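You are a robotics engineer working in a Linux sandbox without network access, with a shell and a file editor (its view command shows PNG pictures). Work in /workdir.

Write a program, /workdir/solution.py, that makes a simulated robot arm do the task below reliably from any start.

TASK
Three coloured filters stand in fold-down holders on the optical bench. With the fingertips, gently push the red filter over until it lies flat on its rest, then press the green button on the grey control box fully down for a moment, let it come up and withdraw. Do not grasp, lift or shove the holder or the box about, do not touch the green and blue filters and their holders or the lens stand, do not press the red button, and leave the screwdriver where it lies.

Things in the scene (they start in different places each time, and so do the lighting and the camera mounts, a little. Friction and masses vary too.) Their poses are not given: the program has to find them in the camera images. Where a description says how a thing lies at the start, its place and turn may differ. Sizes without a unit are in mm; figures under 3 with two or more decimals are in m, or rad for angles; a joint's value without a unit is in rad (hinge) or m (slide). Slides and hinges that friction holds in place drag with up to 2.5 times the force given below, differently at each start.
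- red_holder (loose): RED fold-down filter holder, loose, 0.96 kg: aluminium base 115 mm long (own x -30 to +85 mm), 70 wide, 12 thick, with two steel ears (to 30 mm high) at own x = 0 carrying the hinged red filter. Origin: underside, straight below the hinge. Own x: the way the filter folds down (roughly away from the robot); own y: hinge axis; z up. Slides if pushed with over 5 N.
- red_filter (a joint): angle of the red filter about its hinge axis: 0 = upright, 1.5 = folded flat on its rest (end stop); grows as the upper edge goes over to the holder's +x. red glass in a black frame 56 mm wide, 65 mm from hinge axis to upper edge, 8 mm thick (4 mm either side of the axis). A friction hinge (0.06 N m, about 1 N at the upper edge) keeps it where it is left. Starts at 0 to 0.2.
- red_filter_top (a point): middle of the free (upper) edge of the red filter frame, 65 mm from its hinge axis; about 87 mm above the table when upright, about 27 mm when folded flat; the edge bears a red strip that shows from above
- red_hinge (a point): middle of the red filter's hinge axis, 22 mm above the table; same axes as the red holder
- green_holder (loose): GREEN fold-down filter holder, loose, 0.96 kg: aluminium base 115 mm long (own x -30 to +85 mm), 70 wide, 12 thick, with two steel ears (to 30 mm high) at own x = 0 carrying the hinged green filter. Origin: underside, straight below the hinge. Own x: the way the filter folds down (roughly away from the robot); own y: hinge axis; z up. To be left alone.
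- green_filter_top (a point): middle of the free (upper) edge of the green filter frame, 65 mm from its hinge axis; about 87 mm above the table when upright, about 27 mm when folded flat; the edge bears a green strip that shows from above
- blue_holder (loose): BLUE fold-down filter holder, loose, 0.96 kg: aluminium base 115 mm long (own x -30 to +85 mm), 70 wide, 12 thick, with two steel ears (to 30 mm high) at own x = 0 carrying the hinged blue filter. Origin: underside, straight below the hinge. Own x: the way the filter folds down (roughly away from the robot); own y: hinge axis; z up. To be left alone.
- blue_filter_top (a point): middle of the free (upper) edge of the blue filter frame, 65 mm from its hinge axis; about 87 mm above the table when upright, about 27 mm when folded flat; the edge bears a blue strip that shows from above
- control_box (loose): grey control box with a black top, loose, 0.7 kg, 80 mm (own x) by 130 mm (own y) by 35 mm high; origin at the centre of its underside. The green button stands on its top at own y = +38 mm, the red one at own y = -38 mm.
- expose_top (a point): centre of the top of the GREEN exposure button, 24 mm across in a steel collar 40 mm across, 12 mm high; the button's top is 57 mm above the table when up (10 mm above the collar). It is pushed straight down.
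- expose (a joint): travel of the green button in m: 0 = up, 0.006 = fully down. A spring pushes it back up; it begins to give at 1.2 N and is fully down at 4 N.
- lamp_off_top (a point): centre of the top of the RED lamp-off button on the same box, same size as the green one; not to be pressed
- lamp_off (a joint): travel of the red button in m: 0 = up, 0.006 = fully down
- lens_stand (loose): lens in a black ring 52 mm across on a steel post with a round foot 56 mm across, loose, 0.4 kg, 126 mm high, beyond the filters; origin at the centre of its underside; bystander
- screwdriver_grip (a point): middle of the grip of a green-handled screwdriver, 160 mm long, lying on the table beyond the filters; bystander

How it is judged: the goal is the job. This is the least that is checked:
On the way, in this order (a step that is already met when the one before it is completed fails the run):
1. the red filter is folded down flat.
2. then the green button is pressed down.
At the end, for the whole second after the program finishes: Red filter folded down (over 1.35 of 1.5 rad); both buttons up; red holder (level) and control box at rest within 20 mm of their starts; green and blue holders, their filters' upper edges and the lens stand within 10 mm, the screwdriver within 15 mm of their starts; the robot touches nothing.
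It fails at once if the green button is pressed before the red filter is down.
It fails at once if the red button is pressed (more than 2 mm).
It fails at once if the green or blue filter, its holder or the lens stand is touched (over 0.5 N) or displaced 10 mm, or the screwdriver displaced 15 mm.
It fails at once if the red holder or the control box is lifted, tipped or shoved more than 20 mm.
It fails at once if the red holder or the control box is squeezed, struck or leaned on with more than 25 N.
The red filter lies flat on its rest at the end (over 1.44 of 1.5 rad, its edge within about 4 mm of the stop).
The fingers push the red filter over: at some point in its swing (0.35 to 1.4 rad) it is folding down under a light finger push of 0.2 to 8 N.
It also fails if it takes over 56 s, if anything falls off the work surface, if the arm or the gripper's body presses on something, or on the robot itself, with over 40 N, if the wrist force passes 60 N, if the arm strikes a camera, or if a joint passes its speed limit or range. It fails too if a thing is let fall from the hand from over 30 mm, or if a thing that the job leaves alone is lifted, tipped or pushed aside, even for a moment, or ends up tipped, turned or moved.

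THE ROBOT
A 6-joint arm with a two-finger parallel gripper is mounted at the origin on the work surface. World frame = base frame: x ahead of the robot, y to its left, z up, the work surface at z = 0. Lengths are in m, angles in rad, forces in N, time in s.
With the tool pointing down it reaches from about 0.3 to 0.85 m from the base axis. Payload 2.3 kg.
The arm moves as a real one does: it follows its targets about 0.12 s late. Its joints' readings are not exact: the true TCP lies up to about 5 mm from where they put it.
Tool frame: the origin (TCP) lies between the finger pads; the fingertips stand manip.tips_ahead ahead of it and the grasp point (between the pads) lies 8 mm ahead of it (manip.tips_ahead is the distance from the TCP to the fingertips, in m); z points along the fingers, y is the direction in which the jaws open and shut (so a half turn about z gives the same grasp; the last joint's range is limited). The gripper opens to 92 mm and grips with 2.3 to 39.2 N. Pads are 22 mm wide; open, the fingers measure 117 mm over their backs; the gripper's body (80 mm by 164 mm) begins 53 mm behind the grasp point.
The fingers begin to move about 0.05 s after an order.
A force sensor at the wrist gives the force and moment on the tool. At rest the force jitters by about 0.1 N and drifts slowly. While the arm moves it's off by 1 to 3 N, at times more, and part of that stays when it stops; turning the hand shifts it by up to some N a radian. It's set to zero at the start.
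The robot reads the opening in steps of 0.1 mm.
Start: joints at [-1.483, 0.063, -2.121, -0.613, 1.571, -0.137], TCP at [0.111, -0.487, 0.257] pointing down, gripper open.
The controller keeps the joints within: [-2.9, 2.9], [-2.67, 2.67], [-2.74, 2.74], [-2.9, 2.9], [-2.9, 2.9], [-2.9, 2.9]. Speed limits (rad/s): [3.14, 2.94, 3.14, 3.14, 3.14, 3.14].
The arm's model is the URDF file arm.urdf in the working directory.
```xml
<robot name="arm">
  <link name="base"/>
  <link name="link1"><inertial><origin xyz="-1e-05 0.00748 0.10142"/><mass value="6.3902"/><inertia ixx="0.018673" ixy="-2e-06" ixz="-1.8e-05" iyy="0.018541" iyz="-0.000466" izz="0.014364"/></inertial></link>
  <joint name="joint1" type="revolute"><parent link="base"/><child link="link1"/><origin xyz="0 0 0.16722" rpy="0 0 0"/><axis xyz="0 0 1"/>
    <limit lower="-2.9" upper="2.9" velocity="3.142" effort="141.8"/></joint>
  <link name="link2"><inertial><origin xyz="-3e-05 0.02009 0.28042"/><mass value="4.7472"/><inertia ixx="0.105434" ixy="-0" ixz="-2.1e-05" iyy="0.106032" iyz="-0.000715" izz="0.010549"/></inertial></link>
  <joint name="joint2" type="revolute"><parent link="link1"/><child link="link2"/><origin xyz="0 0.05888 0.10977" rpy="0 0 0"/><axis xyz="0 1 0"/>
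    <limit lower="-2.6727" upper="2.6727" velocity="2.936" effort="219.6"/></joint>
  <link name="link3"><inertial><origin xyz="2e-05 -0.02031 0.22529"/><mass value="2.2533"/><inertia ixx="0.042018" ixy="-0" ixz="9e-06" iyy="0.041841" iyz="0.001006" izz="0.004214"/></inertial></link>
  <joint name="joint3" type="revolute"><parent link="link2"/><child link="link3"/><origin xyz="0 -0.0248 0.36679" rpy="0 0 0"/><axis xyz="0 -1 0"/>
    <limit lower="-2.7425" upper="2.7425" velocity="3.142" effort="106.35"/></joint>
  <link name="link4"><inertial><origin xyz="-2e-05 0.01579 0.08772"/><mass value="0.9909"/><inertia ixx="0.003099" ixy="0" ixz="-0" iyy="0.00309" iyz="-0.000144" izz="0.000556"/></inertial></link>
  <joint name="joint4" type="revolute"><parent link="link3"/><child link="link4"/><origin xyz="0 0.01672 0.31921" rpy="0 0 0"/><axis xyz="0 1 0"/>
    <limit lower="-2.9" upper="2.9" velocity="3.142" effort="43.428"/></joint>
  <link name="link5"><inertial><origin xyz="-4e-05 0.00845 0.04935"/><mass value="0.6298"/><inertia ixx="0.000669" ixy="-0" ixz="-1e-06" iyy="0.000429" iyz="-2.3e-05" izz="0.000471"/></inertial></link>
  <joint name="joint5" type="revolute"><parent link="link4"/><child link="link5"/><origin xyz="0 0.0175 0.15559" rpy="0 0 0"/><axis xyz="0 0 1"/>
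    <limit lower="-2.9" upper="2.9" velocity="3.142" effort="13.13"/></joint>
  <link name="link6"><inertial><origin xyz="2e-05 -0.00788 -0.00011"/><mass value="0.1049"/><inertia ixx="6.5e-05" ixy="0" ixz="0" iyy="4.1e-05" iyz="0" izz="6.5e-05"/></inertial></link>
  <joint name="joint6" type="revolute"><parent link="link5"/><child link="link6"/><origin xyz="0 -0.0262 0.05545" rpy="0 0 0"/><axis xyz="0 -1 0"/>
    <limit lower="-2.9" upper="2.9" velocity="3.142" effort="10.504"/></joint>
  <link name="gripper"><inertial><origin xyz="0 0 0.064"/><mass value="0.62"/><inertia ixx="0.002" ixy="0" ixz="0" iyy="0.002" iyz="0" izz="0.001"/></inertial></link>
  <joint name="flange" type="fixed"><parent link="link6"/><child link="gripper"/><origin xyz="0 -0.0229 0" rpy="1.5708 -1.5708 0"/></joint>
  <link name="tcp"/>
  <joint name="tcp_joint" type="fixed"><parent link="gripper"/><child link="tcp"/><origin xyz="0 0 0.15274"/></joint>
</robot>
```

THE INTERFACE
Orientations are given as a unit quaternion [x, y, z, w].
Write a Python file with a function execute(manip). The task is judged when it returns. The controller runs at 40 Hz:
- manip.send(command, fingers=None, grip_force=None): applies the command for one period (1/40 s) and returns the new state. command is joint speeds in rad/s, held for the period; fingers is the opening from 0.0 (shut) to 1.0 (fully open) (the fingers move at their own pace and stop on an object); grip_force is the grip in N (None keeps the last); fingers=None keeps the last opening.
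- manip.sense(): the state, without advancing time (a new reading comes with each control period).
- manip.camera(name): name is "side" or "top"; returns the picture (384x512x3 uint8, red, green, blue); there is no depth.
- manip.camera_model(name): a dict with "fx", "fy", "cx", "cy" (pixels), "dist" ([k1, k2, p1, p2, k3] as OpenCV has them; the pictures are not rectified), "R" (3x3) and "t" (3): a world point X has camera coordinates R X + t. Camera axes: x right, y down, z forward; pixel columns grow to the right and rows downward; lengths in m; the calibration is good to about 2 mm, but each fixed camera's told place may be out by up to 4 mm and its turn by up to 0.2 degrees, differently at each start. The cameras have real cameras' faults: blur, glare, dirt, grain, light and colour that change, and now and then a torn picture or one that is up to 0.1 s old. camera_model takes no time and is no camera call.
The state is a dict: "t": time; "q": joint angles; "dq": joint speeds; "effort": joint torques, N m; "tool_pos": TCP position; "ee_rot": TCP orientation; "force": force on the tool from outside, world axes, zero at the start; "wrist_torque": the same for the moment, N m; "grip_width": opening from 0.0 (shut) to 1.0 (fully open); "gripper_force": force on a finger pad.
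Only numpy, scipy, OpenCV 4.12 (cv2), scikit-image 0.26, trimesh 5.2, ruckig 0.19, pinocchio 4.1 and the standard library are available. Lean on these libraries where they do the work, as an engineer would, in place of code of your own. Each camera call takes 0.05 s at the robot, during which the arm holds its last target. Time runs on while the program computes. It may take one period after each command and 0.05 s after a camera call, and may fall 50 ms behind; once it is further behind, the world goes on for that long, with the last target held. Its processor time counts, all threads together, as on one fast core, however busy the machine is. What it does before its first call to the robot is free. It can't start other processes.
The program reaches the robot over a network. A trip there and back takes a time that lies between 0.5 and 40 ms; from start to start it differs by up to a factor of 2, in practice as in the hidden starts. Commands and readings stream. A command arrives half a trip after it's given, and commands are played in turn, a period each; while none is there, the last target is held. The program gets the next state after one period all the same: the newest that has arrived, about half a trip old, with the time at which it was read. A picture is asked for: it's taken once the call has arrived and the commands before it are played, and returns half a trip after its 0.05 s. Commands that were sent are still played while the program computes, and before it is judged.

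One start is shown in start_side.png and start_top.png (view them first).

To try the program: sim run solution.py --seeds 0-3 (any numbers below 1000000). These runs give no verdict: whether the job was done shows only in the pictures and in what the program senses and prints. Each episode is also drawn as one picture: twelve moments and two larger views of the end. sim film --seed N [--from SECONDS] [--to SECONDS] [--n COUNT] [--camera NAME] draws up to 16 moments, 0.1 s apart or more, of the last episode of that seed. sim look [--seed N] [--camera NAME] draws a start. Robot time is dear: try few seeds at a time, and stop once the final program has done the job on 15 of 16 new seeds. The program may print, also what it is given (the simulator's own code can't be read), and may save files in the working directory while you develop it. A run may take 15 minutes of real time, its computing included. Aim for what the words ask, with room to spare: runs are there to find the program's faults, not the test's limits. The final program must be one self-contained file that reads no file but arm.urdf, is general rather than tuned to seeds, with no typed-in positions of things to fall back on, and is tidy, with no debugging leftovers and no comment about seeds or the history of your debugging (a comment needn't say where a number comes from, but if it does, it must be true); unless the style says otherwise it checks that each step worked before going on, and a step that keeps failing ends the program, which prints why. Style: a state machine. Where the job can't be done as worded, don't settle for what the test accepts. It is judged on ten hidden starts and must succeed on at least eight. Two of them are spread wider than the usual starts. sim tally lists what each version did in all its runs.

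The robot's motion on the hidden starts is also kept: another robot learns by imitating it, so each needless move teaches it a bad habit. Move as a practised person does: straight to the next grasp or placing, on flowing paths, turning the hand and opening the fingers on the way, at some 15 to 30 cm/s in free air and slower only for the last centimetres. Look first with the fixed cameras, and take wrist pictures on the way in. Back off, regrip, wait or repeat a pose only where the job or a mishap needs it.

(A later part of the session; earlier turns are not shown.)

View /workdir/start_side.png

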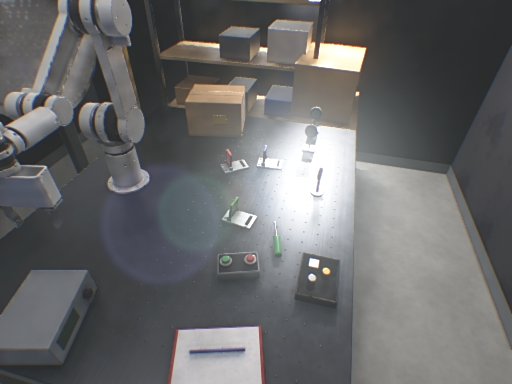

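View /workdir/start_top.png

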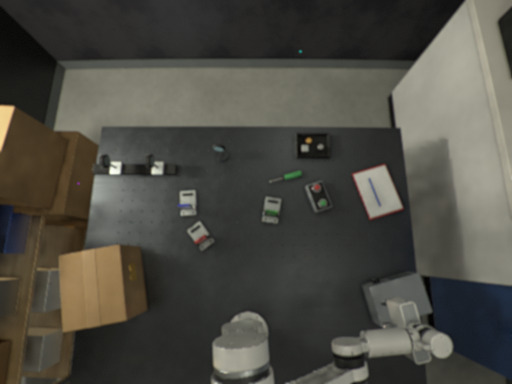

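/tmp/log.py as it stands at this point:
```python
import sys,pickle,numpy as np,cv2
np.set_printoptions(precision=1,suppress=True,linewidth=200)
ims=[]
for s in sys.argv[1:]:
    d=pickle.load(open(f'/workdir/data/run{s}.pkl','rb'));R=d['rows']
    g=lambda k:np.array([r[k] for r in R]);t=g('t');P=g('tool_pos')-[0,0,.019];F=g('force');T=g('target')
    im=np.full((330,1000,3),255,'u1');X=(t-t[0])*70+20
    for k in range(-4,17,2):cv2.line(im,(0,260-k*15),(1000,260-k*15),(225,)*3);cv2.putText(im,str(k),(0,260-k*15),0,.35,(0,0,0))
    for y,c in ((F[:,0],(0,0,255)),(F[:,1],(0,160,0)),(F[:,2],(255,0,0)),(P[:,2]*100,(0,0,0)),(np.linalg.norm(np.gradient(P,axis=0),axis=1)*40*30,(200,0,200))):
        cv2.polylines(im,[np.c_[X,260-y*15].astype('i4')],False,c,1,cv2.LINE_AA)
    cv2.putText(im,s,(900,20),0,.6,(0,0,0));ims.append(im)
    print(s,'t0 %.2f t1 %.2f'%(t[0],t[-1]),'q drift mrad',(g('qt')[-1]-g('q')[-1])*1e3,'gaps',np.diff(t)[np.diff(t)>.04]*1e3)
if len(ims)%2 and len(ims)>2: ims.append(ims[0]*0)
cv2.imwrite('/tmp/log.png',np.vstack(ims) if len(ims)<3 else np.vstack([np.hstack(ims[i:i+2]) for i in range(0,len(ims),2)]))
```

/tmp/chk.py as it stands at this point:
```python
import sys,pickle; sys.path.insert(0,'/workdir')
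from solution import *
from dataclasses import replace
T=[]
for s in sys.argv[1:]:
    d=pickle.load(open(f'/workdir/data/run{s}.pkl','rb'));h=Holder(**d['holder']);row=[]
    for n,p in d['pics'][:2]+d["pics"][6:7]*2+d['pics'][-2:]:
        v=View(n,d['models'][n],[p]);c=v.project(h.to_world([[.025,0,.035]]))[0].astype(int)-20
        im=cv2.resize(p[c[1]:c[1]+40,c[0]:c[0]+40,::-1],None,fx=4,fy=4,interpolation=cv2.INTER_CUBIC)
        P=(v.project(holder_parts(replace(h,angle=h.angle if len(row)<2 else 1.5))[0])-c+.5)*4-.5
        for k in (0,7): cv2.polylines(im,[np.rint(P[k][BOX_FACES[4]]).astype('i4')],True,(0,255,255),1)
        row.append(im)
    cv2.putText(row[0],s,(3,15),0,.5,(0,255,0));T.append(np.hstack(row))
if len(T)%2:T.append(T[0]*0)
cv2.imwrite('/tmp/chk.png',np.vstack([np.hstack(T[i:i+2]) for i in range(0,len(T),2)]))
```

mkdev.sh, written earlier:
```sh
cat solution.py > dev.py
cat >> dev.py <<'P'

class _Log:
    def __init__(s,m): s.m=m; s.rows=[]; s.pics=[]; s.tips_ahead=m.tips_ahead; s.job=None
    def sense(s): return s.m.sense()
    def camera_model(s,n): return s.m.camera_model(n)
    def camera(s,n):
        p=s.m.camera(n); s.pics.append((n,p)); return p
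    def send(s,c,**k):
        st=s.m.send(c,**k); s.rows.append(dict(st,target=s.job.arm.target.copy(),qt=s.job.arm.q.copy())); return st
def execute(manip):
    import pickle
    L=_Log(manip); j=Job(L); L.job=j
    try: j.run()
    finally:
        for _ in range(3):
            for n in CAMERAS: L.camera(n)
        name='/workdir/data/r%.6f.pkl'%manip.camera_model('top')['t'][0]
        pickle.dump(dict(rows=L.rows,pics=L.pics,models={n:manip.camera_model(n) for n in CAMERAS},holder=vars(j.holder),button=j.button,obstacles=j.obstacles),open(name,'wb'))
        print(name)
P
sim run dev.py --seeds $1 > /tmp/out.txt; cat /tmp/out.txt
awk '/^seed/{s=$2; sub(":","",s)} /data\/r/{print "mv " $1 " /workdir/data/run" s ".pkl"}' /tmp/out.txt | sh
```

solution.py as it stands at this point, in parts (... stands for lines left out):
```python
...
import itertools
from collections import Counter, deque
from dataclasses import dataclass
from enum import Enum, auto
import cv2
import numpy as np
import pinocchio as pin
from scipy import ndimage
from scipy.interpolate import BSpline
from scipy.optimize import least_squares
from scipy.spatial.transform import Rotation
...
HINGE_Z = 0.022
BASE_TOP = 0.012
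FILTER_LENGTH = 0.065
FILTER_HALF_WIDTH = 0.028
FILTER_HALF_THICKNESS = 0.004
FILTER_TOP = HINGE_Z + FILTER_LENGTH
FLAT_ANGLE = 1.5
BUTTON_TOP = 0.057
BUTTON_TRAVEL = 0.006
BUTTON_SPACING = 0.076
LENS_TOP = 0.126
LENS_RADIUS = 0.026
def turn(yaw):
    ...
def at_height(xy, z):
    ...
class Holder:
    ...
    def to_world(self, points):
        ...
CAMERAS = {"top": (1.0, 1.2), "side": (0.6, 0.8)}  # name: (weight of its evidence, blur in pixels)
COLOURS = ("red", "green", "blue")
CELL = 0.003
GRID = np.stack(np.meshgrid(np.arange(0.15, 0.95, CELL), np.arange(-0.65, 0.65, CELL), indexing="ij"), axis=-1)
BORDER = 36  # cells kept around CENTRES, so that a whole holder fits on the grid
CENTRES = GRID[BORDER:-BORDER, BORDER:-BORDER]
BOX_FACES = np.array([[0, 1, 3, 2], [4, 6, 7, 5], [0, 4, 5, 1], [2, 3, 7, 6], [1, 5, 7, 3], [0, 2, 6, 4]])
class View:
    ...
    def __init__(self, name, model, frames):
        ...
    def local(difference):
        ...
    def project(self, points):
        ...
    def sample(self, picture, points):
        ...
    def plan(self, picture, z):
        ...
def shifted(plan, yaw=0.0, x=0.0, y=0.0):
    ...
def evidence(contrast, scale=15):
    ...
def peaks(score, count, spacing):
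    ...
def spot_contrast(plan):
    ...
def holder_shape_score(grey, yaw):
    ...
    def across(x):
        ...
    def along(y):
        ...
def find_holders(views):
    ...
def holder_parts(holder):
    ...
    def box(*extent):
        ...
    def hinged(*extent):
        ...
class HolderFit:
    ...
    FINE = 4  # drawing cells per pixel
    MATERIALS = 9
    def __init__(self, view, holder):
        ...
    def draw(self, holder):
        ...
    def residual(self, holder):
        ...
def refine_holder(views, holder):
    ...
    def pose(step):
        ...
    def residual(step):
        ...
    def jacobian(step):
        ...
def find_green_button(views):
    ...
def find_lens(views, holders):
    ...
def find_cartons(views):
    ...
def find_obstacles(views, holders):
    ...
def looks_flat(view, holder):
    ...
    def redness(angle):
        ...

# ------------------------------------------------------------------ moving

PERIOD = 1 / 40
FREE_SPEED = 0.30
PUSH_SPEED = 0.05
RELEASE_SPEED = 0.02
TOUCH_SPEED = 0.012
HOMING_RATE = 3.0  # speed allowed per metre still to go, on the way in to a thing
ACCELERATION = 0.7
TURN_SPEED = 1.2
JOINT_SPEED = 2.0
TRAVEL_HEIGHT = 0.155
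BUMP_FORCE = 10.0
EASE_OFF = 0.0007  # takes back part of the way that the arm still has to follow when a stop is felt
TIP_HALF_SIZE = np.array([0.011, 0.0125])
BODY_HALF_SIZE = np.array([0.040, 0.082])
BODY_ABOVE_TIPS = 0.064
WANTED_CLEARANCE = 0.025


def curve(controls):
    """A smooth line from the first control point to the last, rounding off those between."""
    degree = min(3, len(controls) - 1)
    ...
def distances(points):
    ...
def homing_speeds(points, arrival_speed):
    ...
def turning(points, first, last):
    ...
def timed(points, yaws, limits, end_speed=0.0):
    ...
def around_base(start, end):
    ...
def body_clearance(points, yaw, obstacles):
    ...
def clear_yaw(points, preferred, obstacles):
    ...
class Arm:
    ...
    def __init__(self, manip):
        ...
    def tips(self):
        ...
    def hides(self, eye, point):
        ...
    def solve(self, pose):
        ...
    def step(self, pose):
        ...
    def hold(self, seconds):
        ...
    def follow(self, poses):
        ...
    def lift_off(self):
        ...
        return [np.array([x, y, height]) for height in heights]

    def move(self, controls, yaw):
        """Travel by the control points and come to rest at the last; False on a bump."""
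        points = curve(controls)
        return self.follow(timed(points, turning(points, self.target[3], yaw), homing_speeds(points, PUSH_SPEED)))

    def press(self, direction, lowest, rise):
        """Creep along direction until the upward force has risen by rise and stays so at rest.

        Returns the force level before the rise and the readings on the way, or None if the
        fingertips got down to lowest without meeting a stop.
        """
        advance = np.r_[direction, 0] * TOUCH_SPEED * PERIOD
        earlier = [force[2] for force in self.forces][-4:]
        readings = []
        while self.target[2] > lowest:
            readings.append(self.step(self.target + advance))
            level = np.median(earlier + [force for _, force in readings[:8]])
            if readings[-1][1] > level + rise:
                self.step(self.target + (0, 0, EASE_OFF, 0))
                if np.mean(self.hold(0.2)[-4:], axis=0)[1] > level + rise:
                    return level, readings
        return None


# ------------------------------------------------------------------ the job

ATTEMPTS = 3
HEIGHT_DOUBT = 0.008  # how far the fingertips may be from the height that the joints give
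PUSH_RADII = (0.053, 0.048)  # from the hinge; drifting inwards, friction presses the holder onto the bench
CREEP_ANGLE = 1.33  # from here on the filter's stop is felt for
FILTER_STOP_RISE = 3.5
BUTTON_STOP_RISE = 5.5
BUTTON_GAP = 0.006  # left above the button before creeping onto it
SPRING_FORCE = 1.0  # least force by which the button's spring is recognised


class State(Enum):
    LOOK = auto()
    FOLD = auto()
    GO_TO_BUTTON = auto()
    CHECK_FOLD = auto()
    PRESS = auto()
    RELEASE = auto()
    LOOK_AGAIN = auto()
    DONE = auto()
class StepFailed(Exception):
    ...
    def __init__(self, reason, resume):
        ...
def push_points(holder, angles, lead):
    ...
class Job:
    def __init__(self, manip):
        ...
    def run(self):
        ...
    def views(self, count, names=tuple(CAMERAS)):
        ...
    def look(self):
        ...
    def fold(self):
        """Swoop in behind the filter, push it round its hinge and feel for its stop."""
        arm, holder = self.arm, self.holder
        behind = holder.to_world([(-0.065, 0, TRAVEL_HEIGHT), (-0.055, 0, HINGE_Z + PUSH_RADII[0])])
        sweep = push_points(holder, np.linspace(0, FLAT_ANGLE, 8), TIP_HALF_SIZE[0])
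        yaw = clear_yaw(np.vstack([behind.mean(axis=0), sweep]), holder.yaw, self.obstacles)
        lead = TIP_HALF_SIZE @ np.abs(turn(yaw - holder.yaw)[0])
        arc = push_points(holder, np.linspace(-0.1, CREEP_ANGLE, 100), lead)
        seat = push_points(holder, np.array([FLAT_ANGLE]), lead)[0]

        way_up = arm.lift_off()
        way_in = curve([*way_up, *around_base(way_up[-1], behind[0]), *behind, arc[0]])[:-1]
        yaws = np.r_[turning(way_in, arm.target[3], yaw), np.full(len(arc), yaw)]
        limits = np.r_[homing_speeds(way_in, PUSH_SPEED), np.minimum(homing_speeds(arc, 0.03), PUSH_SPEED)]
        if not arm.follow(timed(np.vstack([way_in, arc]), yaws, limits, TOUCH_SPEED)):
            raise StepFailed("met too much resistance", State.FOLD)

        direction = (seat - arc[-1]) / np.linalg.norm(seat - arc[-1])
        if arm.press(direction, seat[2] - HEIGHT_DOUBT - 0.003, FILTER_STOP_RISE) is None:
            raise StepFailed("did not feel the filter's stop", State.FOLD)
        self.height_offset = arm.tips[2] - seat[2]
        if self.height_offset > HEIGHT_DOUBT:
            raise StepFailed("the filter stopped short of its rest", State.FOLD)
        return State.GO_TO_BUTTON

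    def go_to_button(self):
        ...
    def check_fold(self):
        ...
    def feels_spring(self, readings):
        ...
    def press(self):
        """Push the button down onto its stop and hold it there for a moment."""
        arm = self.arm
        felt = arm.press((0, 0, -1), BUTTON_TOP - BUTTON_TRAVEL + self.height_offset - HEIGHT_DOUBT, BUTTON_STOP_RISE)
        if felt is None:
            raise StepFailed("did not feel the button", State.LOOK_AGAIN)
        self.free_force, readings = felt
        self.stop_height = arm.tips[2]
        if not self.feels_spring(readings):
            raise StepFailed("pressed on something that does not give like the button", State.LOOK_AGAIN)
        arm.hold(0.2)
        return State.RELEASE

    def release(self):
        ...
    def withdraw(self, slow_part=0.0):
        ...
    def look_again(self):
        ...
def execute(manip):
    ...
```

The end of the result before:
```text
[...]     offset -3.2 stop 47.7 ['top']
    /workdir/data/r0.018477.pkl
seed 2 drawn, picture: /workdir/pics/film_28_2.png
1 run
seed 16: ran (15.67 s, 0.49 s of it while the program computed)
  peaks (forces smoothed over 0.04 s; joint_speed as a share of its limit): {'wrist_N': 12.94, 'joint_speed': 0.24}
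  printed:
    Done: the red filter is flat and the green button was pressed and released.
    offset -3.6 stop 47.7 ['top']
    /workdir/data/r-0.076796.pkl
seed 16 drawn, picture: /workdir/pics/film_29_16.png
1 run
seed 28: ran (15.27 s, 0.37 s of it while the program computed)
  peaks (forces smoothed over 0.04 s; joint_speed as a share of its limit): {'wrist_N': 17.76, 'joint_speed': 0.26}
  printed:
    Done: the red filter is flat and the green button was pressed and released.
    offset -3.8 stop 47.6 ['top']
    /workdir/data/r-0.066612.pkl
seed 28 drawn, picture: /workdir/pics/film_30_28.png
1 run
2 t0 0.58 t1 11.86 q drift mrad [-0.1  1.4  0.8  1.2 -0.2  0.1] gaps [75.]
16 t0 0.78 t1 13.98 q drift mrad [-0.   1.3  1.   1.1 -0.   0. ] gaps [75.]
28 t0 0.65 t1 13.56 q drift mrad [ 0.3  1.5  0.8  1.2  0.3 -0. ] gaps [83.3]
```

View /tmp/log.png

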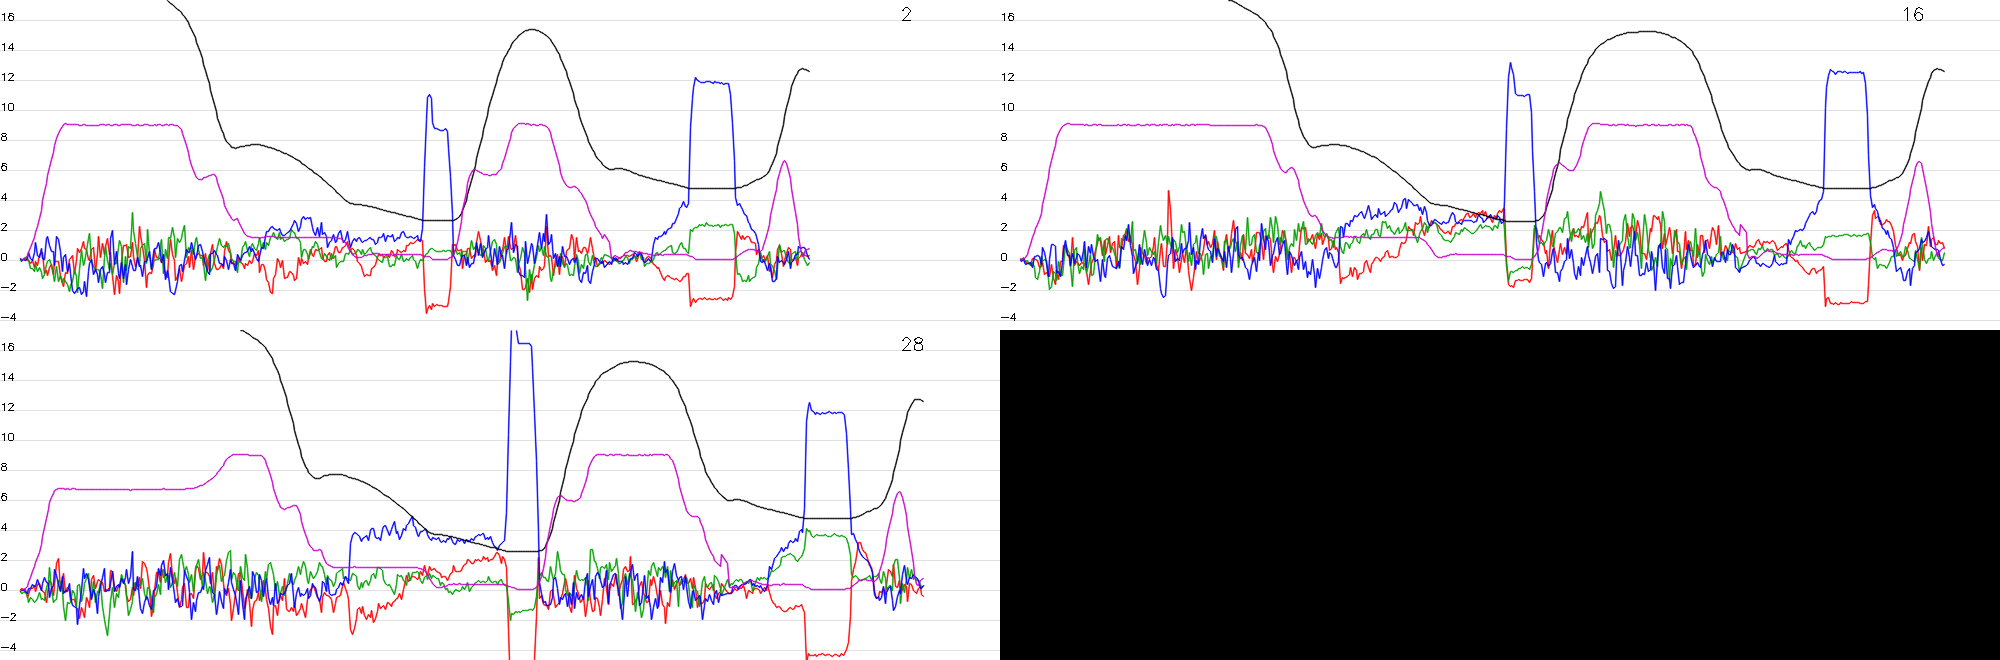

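```bash
cd /workdir; python3 - <<'E'
import pickle,numpy as np
np.set_printoptions(precision=2,suppress=True,linewidth=200)
for s in (28,16):
  d=pickle.load(open(f'/workdir/data/run{s}.pkl','rb'));R=d['rows']
  k=next(i for i,r in enumerate(R) if r['force'][2]>7)
  for i in range(k-6,k+14):
    r=R[i];print(i,'%.2f'%r['t'],'%.1f %.1f'%(r['target'][2]*1e3,r['tool_pos'][2]*1e3-19),(r['tool_pos'][:2]-r['target'][:2])*1e3,r['force'])
E
sim film --seed 28 --from 4.5 --to 9 --n 12 --camera side
```

```text
273 7.47 25.5 27.4 [0.15 0.1 ] [2.47 0.4  2.62]
274 7.50 25.2 27.1 [0.17 0.06] [2.31 0.63 2.94]
275 7.53 24.9 26.8 [0.16 0.09] [1.78 0.71 3.09]
276 7.55 24.6 26.5 [0.13 0.09] [2.26 0.53 3.19]
277 7.58 24.3 26.2 [0.13 0.08] [2.06 0.28 3.27]
278 7.60 24.0 26.0 [0.19 0.1 ] [1.49 0.29 5.14]
279 7.62 23.8 25.7 [0.24 0.09] [-2.63 -0.79 10.34]
280 7.65 24.5 25.6 [0.33 0.15] [-6.88 -2.02 15.23]
281 7.67 24.5 25.5 [0.51 0.18] [-6.31 -1.59 17.63]
282 7.70 24.5 25.5 [0.62 0.26] [-6.79 -1.61 18.23]
283 7.72 24.5 25.5 [0.71 0.27] [-6.43 -1.45 17.82]
284 7.75 24.5 25.5 [0.74 0.29] [-6.36 -1.47 16.86]
285 7.78 24.5 25.6 [0.75 0.3 ] [-6.12 -1.41 16.43]
286 7.80 24.5 25.5 [0.77 0.3 ] [-6.21 -1.5  16.44]
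287 7.83 24.5 25.5 [0.74 0.28] [-6.21 -1.34 16.4 ]
288 7.85 24.5 25.5 [0.76 0.29] [-6.2  -1.35 16.42]
289 7.88 24.5 25.5 [0.72 0.31] [-6.27 -1.38 16.43]
290 7.90 24.7 25.5 [0.75 0.27] [-6.18 -1.35 16.41]
291 7.92 25.1 25.5 [0.74 0.31] [-6.25 -1.33 16.4 ]
292 7.95 25.8 25.5 [0.74 0.28] [-6.11 -1.28 16.26]
272 7.58 25.8 27.6 [0.11 0.1 ] [2.78 2.24 2.73]
273 7.61 25.5 27.3 [0.13 0.1 ] [3.09 2.13 2.97]
274 7.63 25.2 26.9 [0.08 0.07] [3.3  2.63 2.81]
275 7.66 24.9 26.7 [0.12 0.11] [3.14 2.72 2.42]
276 7.68 24.6 26.4 [0.11 0.1 ] [3.42 2.67 2.56]
277 7.71 24.3 26.1 [0.09 0.08] [3.34 2.06 3.95]
278 7.73 24.0 26.0 [0.21 0.16] [-0.1  -0.35  8.79]
279 7.76 24.7 25.8 [0.3  0.25] [-1.63 -1.38 12.19]
280 7.78 24.7 25.8 [0.45 0.38] [-1.74 -0.77 13.13]
281 7.81 24.7 25.8 [0.59 0.5 ] [-1.72 -0.74 12.82]
282 7.83 24.7 25.8 [0.64 0.57] [-1.81 -0.8  12.34]
283 7.86 24.7 25.8 [0.71 0.56] [-1.34 -0.72 11.11]
284 7.88 24.7 25.7 [0.68 0.54] [-1.37 -0.68 11.  ]
285 7.91 24.7 25.8 [0.69 0.6 ] [-1.3  -0.58 10.95]
286 7.93 24.7 25.8 [0.71 0.59] [-1.36 -0.55 10.94]
287 7.96 24.7 25.8 [0.72 0.58] [-1.35 -0.45 10.97]
288 7.98 24.7 25.8 [0.74 0.57] [-1.33 -0.56 10.9 ]
289 8.01 24.9 25.8 [0.7  0.62] [-1.33 -0.5  10.97]
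290 8.03 25.4 25.8 [0.72 0.57] [-1.32 -0.51 11.04]
291 8.06 26.0 25.8 [0.71 0.6 ] [-1.5  -0.6  11.01]
picture: /workdir/pics/part_0_28.png
```

View /workdir/pics/part_0_28.png

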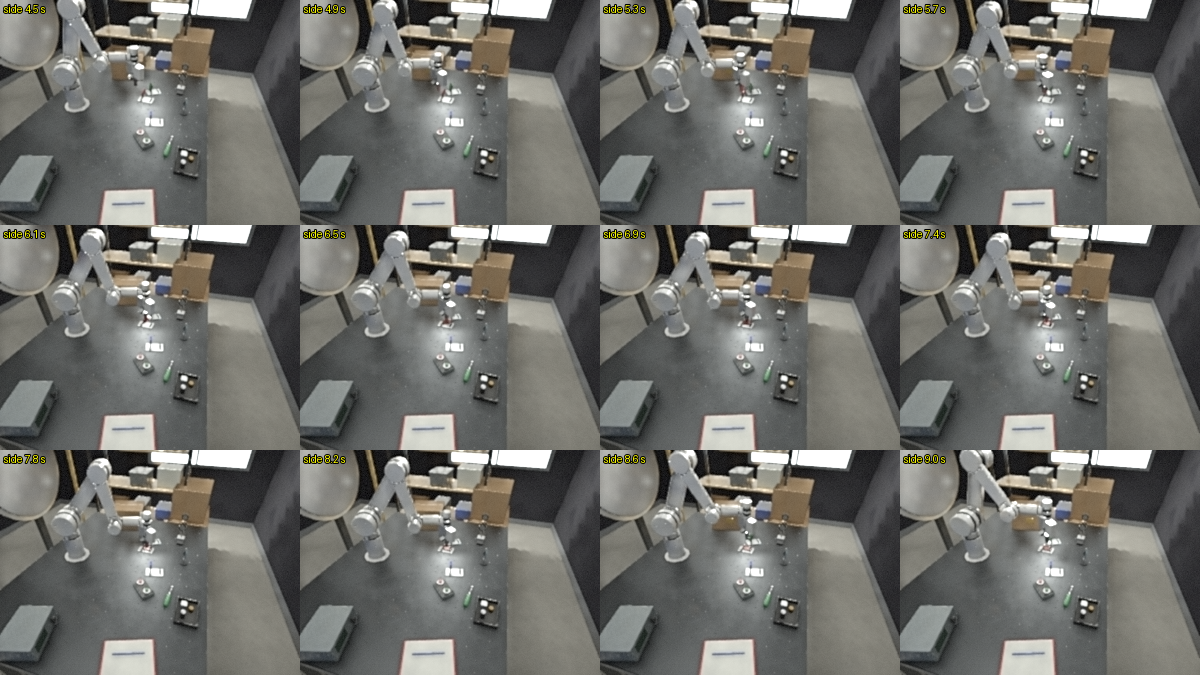

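```bash
cd /workdir; python3 - <<'E'
s=open('solution.py').read()
def rep(a,b):
    global s
    assert s.count(a)==1,a
    s=s.replace(a,b)
rep("TOUCH_SPEED = 0.012\n","CREEP_SPEED = 0.016\nTOUCH_SPEED = 0.007\n")
rep("EASE_OFF = 0.0007 ","HEIGHT_DOUBT = 0.008  # how far the fingertips may be from the height that the joints give\nEASE_OFF = 0.0003 ")
rep("ATTEMPTS = 3\nHEIGHT_DOUBT = 0.008  # how far the fingertips may be from the height that the joints give\n","ATTEMPTS = 3\n")
rep("BODY_ABOVE_TIPS = 0.064","BODY_ABOVE_TIPS = 0.060  # a little under the nominal figure, for safety")
rep('''    def press(self, direction, lowest, rise):
        """Creep along direction until the upward force has risen by rise and stays so at rest.

        Returns the force level before the rise and the readings on the way, or None if the
        fingertips got down to lowest without meeting a stop.
        """
        advance = np.r_[direction, 0] * TOUCH_SPEED * PERIOD
''','''    def press(self, stop, rise):
        """Creep towards the expected stop until the upward force has risen by rise and stays so at rest.

        Returns the force level before the rise and the readings on the way, or None if there is no stop.
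        """
        direction = np.r_[stop - self.target[:3], 0] / np.linalg.norm(stop - self.target[:3])
''')
rep('''        while self.target[2] > lowest:
            readings.append(self.step(self.target + advance))
''','''        while self.target[2] > stop[2] - HEIGHT_DOUBT - 0.003:
            speed = np.interp(self.target[2] - stop[2], (0, 0.006), (TOUCH_SPEED, CREEP_SPEED))
            readings.append(self.step(self.target + direction * speed * PERIOD))
''')
rep("np.minimum(homing_speeds(arc, 0.03), PUSH_SPEED)]","np.minimum(homing_speeds(arc, CREEP_SPEED), PUSH_SPEED)]")
rep("yaws, limits, TOUCH_SPEED)","yaws, limits, CREEP_SPEED)")
rep("CREEP_ANGLE = 1.33","CREEP_ANGLE = 1.37")
rep('''        direction = (seat - arc[-1]) / np.linalg.norm(seat - arc[-1])
        if arm.press(direction, seat[2] - HEIGHT_DOUBT - 0.003, FILTER_STOP_RISE) is None:''','''        if arm.press(seat, FILTER_STOP_RISE) is None:''')
rep("arm.press((0, 0, -1), BUTTON_TOP - BUTTON_TRAVEL + self.height_offset - HEIGHT_DOUBT, BUTTON_STOP_RISE)","arm.press(at_height(self.button, BUTTON_TOP - BUTTON_TRAVEL + self.height_offset), BUTTON_STOP_RISE)")
open('solution.py','w').write(s)
E
cat > /tmp/ver.py <<'E'
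import sys,pickle; sys.path.insert(0,'/workdir')
from solution import *
from dataclasses import replace
np.set_printoptions(precision=1,suppress=True,linewidth=200)
for s in sys.argv[1:]:
    d=pickle.load(open(f'/workdir/data/run{s}.pkl','rb'));R=d['rows'];O=d['obstacles'];h=Holder(**d['holder'])
    P=np.array([r['tool_pos'] for r in R])-[0,0,.0157];Y=[r['target'][3] for r in R];F=np.array([r['force'] for r in R])
    body=min(body_clearance(p[None],y,O) for p,y in zip(P,Y))
    bes=np.linalg.norm(P[:,None,:2]-O[:,:2],axis=-1)-O[:,3]-.017; ab=P[:,None,2]-O[:,2]
    tip=np.where((bes>0)&(ab>0),np.hypot(bes,ab),np.maximum(bes,ab)).min()
    mk=lambda pics:[View(n,d['models'][n],[p for m,p in pics if m==n]) for n in CAMERAS]
    V0,V1=mk(d['pics'][:6]),mk(d['pics'][-6:])
    a=refine_holder(V0[:1],h); b=refine_holder(V1[:1],replace(a,angle=1.5))
    k=np.argmin(P[:,2]);kb=k+60+np.argmin(P[k+60:,2])
    print(s,h.xy*1e3,'body %.0f tip %.0f'%(body*1e3,tip*1e3),'shift',(b.xy-a.xy)*1e3,'ang %.2f'%b.angle,[looks_flat(v,h) for v in V1],'Fz stop %.1f btn %.1f'%(F[:k+20,2].max(),F[k+40:,2].max()),'q6 %.1f'%max(abs(r['q'][5]) for r in R))
E
sh mkdev.sh 100-103; python3 /tmp/log.py 100 101 102 103; python3 /tmp/ver.py 2 16 28 100 101 102 103; python3 /tmp/chk.py 16 28 100 101 102 103
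```

View /tmp/log.png

View /tmp/chk.png

```text
seed 100: ran (15.42 s, 0.47 s of it while the program computed)
  peaks (forces smoothed over 0.04 s; joint_speed as a share of its limit): {'wrist_N': 9.72, 'joint_speed': 0.19}
  printed:
    Done: the red filter is flat and the green button was pressed and released.
    offset -3.5 stop 47.7 ['top']
    /workdir/data/r-0.034290.pkl
seed 101: ran (15.74 s, 0.84 s of it while the program computed)
  peaks (forces smoothed over 0.04 s; joint_speed as a share of its limit): {'wrist_N': 10.54, 'joint_speed': 0.2}
  printed:
    Done: the red filter is flat and the green button was pressed and released.
    offset -3.5 stop 47.8 ['top']
    /workdir/data/r-0.072003.pkl
seed 102: ran (14.48 s, 0.78 s of it while the program computed)
  peaks (forces smoothed over 0.04 s; joint_speed as a share of its limit): {'wrist_N': 12.32, 'joint_speed': 0.3}
  printed:
    Done: the red filter is flat and the green button was pressed and released.
    offset -3.2 stop 48.0 ['top']
    /workdir/data/r-0.026746.pkl
seed 103: ran (26.2 s, 0.42 s of it while the program computed)
  peaks (forces smoothed over 0.04 s; joint_speed as a share of its limit): {'wrist_N': 3.61, 'joint_speed': 0.31}
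  printed:
    FOLD failed: did not feel the filter's stop
    FOLD failed: did not feel the filter's stop
    FOLD failed: did not feel the filter's stop
    Giving up after 3 attempts: did not feel the filter's stop
    offset 0.0 stop 0.0 []
    /workdir/data/r-0.025360.pkl
seed 100 drawn, picture: /workdir/pics/film_34_100.png
seed 101 drawn, picture: /workdir/pics/film_34_101.png
seed 102 drawn, picture: /workdir/pics/film_34_102.png
seed 103 drawn, picture: /workdir/pics/film_34_103.png
4 run
100 t0 0.82 t1 13.80 q drift mrad [0.4 1.3 1.  1.1 0.3 0.1] gaps [75.]
101 t0 1.19 t1 14.12 q drift mrad [-0.1  1.3  1.4  1.2  0.1  0.1] gaps [75.]
102 t0 1.13 t1 12.84 q drift mrad [ 0.   1.9  1.   1.6 -0.   0. ] gaps [83.4]
103 t0 0.76 t1 24.58 q drift mrad [-0.   0.9  0.2  2.  -0.   0. ] gaps []
2 [503.8  19. ] body 21 tip 58 shift [-1. -1.] ang 1.56 [True, None] Fz stop 11.0 btn 12.1 q6 0.5
16 [371.9 386.1] body 18 tip 60 shift [ 1.  -1.8] ang 1.43 [True, None] Fz stop 13.1 btn 12.7 q6 0.4
28 [446.3 205.8] body 26 tip 59 shift [-0.7 -0.4] ang 1.48 [True, None] Fz stop 18.2 btn 12.5 q6 0.8
100 [628.5 229. ] body 31 tip 67 shift [-1.1  0.1] ang 1.43 [True, True] Fz stop 7.4 btn 9.6 q6 0.7
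101 [541.7 268.7] body 26 tip 59 shift [ 0.4 -0.9] ang 1.65 [True, True] Fz stop 9.4 btn 10.1 q6 0.3
102 [465.5  25.9] body 23 tip 61 shift [-1.1 -0.2] ang 1.53 [True, True] Fz stop 12.3 btn 12.2 q6 0.4
Traceback (most recent call last):
  File "/tmp/ver.py", line 14, in <module>
    k=np.argmin(P[:,2]);kb=k+60+np.argmin(P[k+60:,2])
                                ~~~~~~~~~^^^^^^^^^^^^
ValueError: attempt to get argmin of an empty sequence
```

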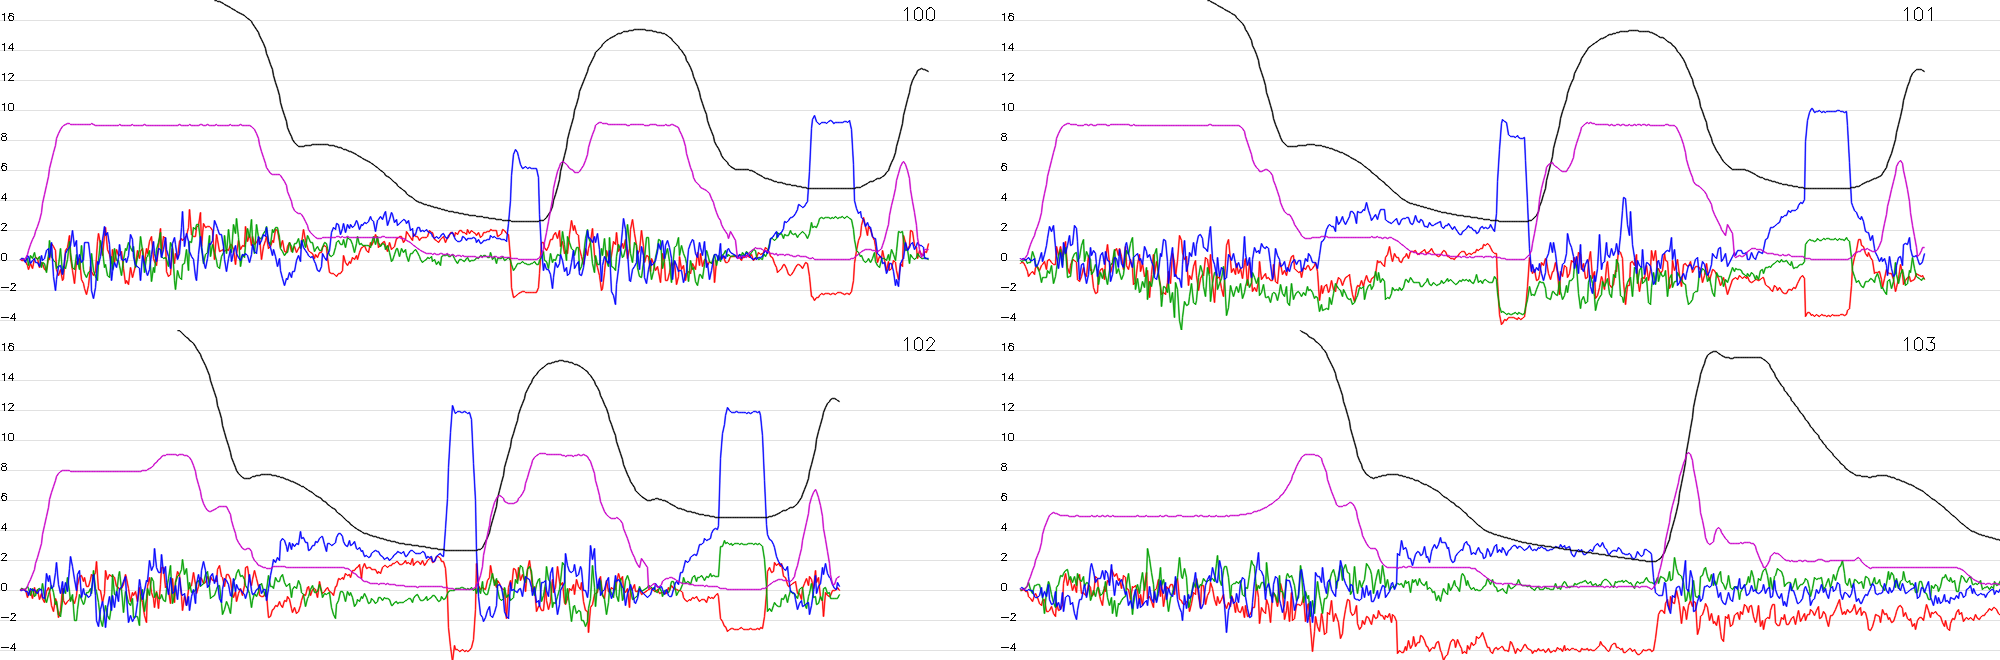

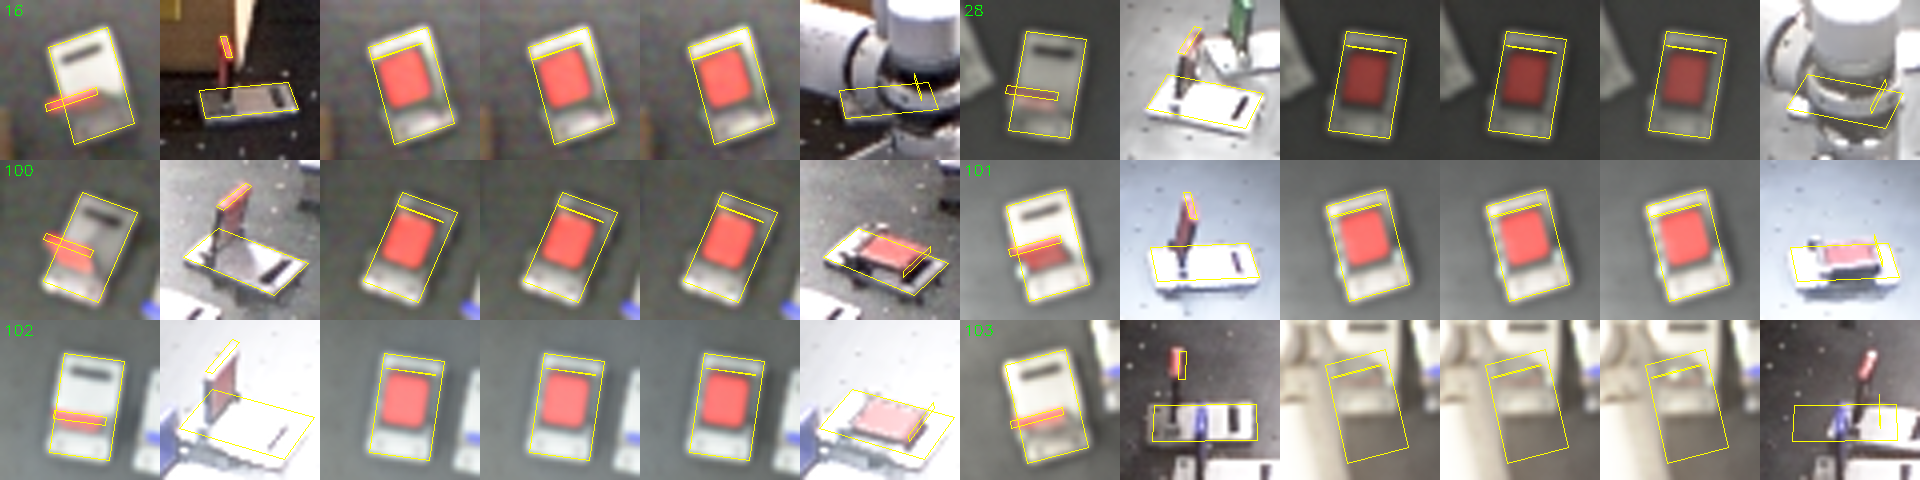

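```bash
cd /workdir; python3 - <<'E'
import pickle,numpy as np
from solution import *
np.set_printoptions(precision=2,suppress=True,linewidth=200)
for s in (103,28,102,100):
  d=pickle.load(open(f'/workdir/data/run{s}.pkl','rb'));R=d['rows'];h=Holder(**d['holder']);print(s,h)
  P=np.array([r['tool_pos'] for r in R])-[0,0,.019];L=np.c_[(P[:,:2]-h.xy)@turn(h.yaw),P[:,2]]*1e3
  F=np.array([r['force'] for r in R]);F=np.c_[F[:,:2]@turn(h.yaw),F[:,2]];M=np.array([r['wrist_torque'] for r in R]);M=np.c_[M[:,:2]@turn(h.yaw),M[:,2]]
  k=np.argmax(L[:,2]<85); print('yaw off',np.degrees(R[k]['target'][3]-h.yaw))
  for i in range(k,k+(110 if s==103 else 80),4): print(i,'%.2f'%R[i]['t'],L[i],F[i-2:i+2].mean(0),M[i-2:i+2].mean(0), R[i]['grip_width'].__round__(3))
E
sim film --seed 103 --from 5.8 --to 8.5 --n 12 --camera side
```

View /workdir/pics/film_34_103.png

```text
103 Holder(xy=array([0.46, 0.2 ]), yaw=np.float64(0.24877893848040938), angle=np.float64(0.07070667517878229))
yaw off 80.00000000000003
195 5.63 [-49.48   0.3   83.44] [-2.21  0.8  -0.44] [0.06 0.08 0.04] 0.004
199 5.73 [-41.16   0.79  76.04] [-1.63  1.79 -0.15] [0.06 0.06 0.04] 0.004
203 5.83 [-32.09   1.03  74.86] [-1.7   1.08 -0.49] [0.05 0.06 0.04] 0.004
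207 5.93 [-24.57   1.22  76.12] [-1.36  1.44 -0.02] [0.05 0.05 0.04] 0.004
211 6.03 [-19.34   1.02  76.87] [-1.71  0.7  -0.11] [0.05 0.07 0.04] 0.004
215 6.13 [-14.32   0.63  76.94] [-2.28  0.92  0.84] [0.09 0.19 0.05] 0.004
219 6.23 [-9.43  0.4  75.95] [-3.82  1.38  2.79] [0.16 0.45 0.06] 0.004
223 6.33 [-4.53  0.24 74.46] [-3.54  1.29  2.14] [0.15 0.44 0.06] 0.004
227 6.43 [ 0.19  0.12 72.7 ] [-3.23  1.38  2.34] [0.15 0.43 0.06] 0.004
231 6.53 [ 4.74  0.08 70.63] [-3.09  1.26  2.43] [0.14 0.42 0.06] 0.004
235 6.63 [ 9.14  0.04 68.23] [-3.79  0.99  2.36] [0.14 0.43 0.05] 0.004
239 6.73 [13.22  0.01 65.35] [-3.73  0.43  3.07] [0.11 0.45 0.04] 0.004
243 6.83 [16.67  0.02 61.76] [-4.31  0.89  3.05] [0.1  0.46 0.03] 0.004
247 6.93 [20.41  0.02 58.42] [-3.36  1.16  2.18] [0.09 0.45 0.03] 0.004
251 7.03 [23.75 -0.02 54.74] [-3.47  1.22  2.48] [0.09 0.44 0.03] 0.004
255 7.13 [26.62  0.03 50.7 ] [-3.76  1.7   2.99] [0.1  0.44 0.03] 0.004
259 7.23 [28.95  0.02 46.34] [-3.54  1.01  2.56] [0.11 0.43 0.02] 0.004
263 7.33 [30.54  0.01 42.23] [-2.95  0.78  2.59] [0.11 0.43 0.02] 0.004
267 7.43 [31.48  0.01 39.14] [-3.31  1.31  2.37] [0.11 0.44 0.02] 0.004
271 7.53 [32.15  0.05 37.14] [-3.81  1.34  2.67] [0.11 0.44 0.02] 0.004
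275 7.63 [32.68  0.05 35.75] [-3.76  0.94  2.63] [0.11 0.44 0.03] 0.004
279 7.73 [32.99  0.02 34.45] [-3.76  1.    2.56] [0.12 0.45 0.02] 0.004
283 7.83 [33.19  0.04 33.12] [-3.7   1.2   2.87] [0.12 0.45 0.03] 0.004
287 7.93 [33.32  0.03 31.91] [-3.67  1.35  2.81] [0.13 0.45 0.03] 0.004
291 8.03 [33.49  0.02 30.97] [-3.7   1.18  2.77] [0.12 0.45 0.02] 0.004
295 8.13 [33.6   0.04 30.12] [-3.92  1.11  2.7 ] [0.12 0.45 0.02] 0.004
299 8.23 [33.77  0.02 29.46] [-3.91  1.06  2.79] [0.12 0.46 0.02] 0.004
303 8.33 [33.91  0.   28.79] [-3.92  1.05  2.66] [0.12 0.45 0.02] 0.004
28 Holder(xy=array([0.45, 0.21]), yaw=np.float64(-0.04705567785652906), angle=np.float64(0.1370262272456022))
yaw off 55.00000000000004
163 4.72 [-49.6   -0.44  82.62] [-1.26  1.32 -0.16] [0.   0.   0.02] 0.004
167 4.83 [-42.06   0.47  75.67] [ 0.01  0.83 -0.08] [-0.   -0.02  0.03] 0.004
171 4.92 [-33.42   0.91  74.66] [-0.76  1.36 -0.34] [-0.   -0.02  0.02] 0.004
175 5.03 [-25.86   1.03  76.28] [-0.4   0.97  0.43] [-0.   -0.03  0.02] 0.004
179 5.12 [-20.51   0.71  77.12] [-0.9   0.51 -0.31] [-0.   -0.02  0.02] 0.004
183 5.22 [-15.48   0.48  76.99] [-0.33  1.26  0.26] [-0.01 -0.02  0.02] 0.004
187 5.33 [-10.62   0.3   75.68] [-0.11  0.78  0.58] [-0.01 -0.02  0.03] 0.004
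191 5.42 [-5.85  0.28 74.11] [-2.56  0.79  3.58] [-0.    0.32  0.03] 0.004
195 5.53 [-1.02  0.27 72.5 ] [-1.3  0.2  3.5] [-0.01  0.26  0.03] 0.004
199 5.62 [ 3.66  0.24 70.49] [-1.8   0.45  3.62] [0.   0.19 0.03] 0.004
203 5.72 [ 7.96  0.2  67.91] [-1.78  0.99  3.77] [0.03 0.14 0.03] 0.004
207 5.83 [11.66  0.04 64.56] [-1.13  1.19  3.76] [0.06 0.07 0.02] 0.004
211 5.92 [15.61  0.06 61.46] [-1.04  0.27  3.97] [0.   0.01 0.02] 0.004
215 6.03 [19.22  0.05 57.99] [-0.69  0.24  4.12] [-0.01 -0.07  0.02] 0.004
219 6.12 [22.39  0.06 54.15] [-0.1   0.77  3.78] [-0.01 -0.14  0.01] 0.004
223 6.22 [25.13  0.05 49.98] [0.76 0.85 4.6 ] [-0.02 -0.21  0.02] 0.004
227 6.33 [27.44  0.13 45.61] [0.75 1.23 3.93] [-0.01 -0.29  0.01] 0.006
231 6.42 [29.02  0.07 41.17] [1.18 0.77 3.95] [ 0.01 -0.37  0.01] 0.006
235 6.53 [29.48 -0.01 37.93] [1.25 0.94 3.49] [ 0.05 -0.4   0.01] 0.006
239 6.62 [29.66 -0.   36.99] [1.18 0.73 3.38] [ 0.   -0.34  0.02] 0.006
102 Holder(xy=array([0.47, 0.03]), yaw=np.float64(-0.16630713036704498), angle=np.float64(0.06713197180504576))
yaw off 20.00000000000004
122 4.18 [-50.41  -0.16  84.71] [ 0.07 -0.27 -0.04] [ 0.01  0.01 -0.  ] 0.004
126 4.28 [-42.67   0.52  76.24] [-0.48  1.01  0.05] [ 0.01 -0.01 -0.  ] 0.004
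130 4.38 [-33.92   1.16  74.21] [0.96 0.39 0.01] [ 0.01 -0.01  0.  ] 0.004
134 4.48 [-25.73   1.11  75.82] [ 0.86 -0.49 -0.14] [ 0.01 -0.02  0.  ] 0.004
138 4.58 [-20.13   0.71  76.85] [-0.27  0.1   0.05] [ 0.01 -0.   -0.  ] 0.004
142 4.68 [-15.2    0.45  76.99] [-1.02 -0.01  0.11] [0.04 0.19 0.  ] 0.004
146 4.78 [-10.22   0.29  76.14] [-1.24  0.23  1.9 ] [0.08 0.3  0.  ] 0.004
150 4.88 [-5.19  0.18 74.75] [-1.02  0.57  3.  ] [0.05 0.24 0.  ] 0.004
154 4.98 [-0.42  0.08 73.03] [-0.77 -0.02  2.83] [ 0.02  0.2  -0.01] 0.004
158 5.08 [ 4.15  0.01 71.  ] [-1.45  0.02  3.02] [-0.02  0.15 -0.01] 0.004
162 5.18 [ 8.59 -0.02 68.68] [-0.54 -0.42  3.51] [-0.05  0.09 -0.01] 0.004
166 5.28 [12.49 -0.03 65.63] [ 0.04 -0.16  2.87] [-0.03  0.04 -0.01] 0.004
170 5.38 [16.18 -0.03 62.29] [ 0.05 -0.    3.21] [-0.06  0.01 -0.  ] 0.004
174 5.48 [19.97 -0.08 59.  ] [-0.03 -0.3   3.19] [-0.11 -0.04 -0.01] 0.004
178 5.58 [23.3  -0.1  55.27] [ 0.01 -0.82  3.05] [-0.13 -0.09 -0.01] 0.004
182 5.68 [26.16 -0.09 51.19] [ 0.64 -0.82  3.56] [-0.12 -0.15 -0.  ] 0.004
186 5.78 [28.59 -0.07 46.91] [ 0.92 -0.14  3.17] [-0.09 -0.21 -0.01] 0.004
190 5.88 [30.2  -0.03 42.7 ] [ 1.2  -0.34  3.12] [-0.05 -0.25 -0.01] 0.004
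194 5.98 [31.14 -0.02 39.49] [ 1.47 -0.45  2.72] [-0.03 -0.29 -0.  ] 0.004
198 6.08 [31.83 -0.03 37.38] [ 1.61 -0.28  2.33] [-0.05 -0.31 -0.  ] 0.004
100 Holder(xy=array([0.63, 0.23]), yaw=np.float64(-0.38997305882011324), angle=np.float64(0.13550698169069114))
yaw off -1.90833280887811e-14
155 4.70 [-46.89  -0.15  82.38] [ 0.5   1.03 -1.01] [ 0.02 -0.01 -0.  ] 0.004
159 4.80 [-38.02   0.58  75.91] [ 0.32  1.3  -0.15] [ 0.01 -0.01 -0.01] 0.004
163 4.90 [-28.2    1.17  76.01] [0.75 1.64 0.8 ] [ 0.01 -0.02 -0.  ] 0.004
167 5.00 [-21.27   0.97  76.72] [-0.03  1.17  0.14] [ 0.01 -0.02 -0.01] 0.004
171 5.10 [-16.27   0.59  76.97] [ 0.08  0.81 -0.52] [ 0.01 -0.01 -0.  ] 0.004
175 5.20 [-11.37   0.47  76.82] [0.28 1.16 0.22] [ 0.01 -0.02 -0.  ] 0.004
179 5.30 [-6.33  0.48 76.  ] [-1.    0.05  1.66] [-0.04  0.2   0.  ] 0.004
183 5.40 [-1.41  0.56 74.77] [-1.27  0.7   2.14] [0.   0.16 0.  ] 0.004
187 5.50 [ 3.39  0.47 73.09] [-0.56  1.13  2.18] [0.06 0.13 0.  ] 0.004
191 5.60 [ 7.97  0.44 70.99] [-0.32  0.95  2.36] [0.09 0.09 0.01] 0.004
195 5.70 [12.41  0.35 68.59] [0.05 1.3  2.29] [0.09 0.06 0.  ] 0.004
199 5.80 [16.58  0.27 65.72] [0.41 1.18 2.61] [0.09 0.02 0.01] 0.004
203 5.90 [20.46  0.22 62.55] [0.73 1.71 2.45] [ 0.08 -0.02  0.  ] 0.004
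207 6.00 [23.81  0.04 58.77] [0.57 1.38 2.85] [ 0.08 -0.05 -0.  ] 0.004
211 6.10 [26.82 -0.05 54.67] [0.59 0.79 2.84] [ 0.04 -0.09  0.  ] 0.004
215 6.20 [29.82 -0.02 50.76] [0.86 0.86 2.62] [-0.01 -0.13 -0.01] 0.004
219 6.30 [32.18 -0.01 46.44] [1.11 1.05 2.57] [-0.   -0.16 -0.  ] 0.004
223 6.40 [33.84 -0.02 42.39] [1.38 0.86 2.29] [ 0.01 -0.19 -0.  ] 0.004
227 6.50 [34.73 -0.02 39.21] [1.25 1.05 1.9 ] [ 0.01 -0.2  -0.  ] 0.004
231 6.60 [35.42 -0.01 37.2 ] [1.38 0.54 1.95] [-0.03 -0.21 -0.  ] 0.004
picture: /workdir/pics/part_1_103.png
```

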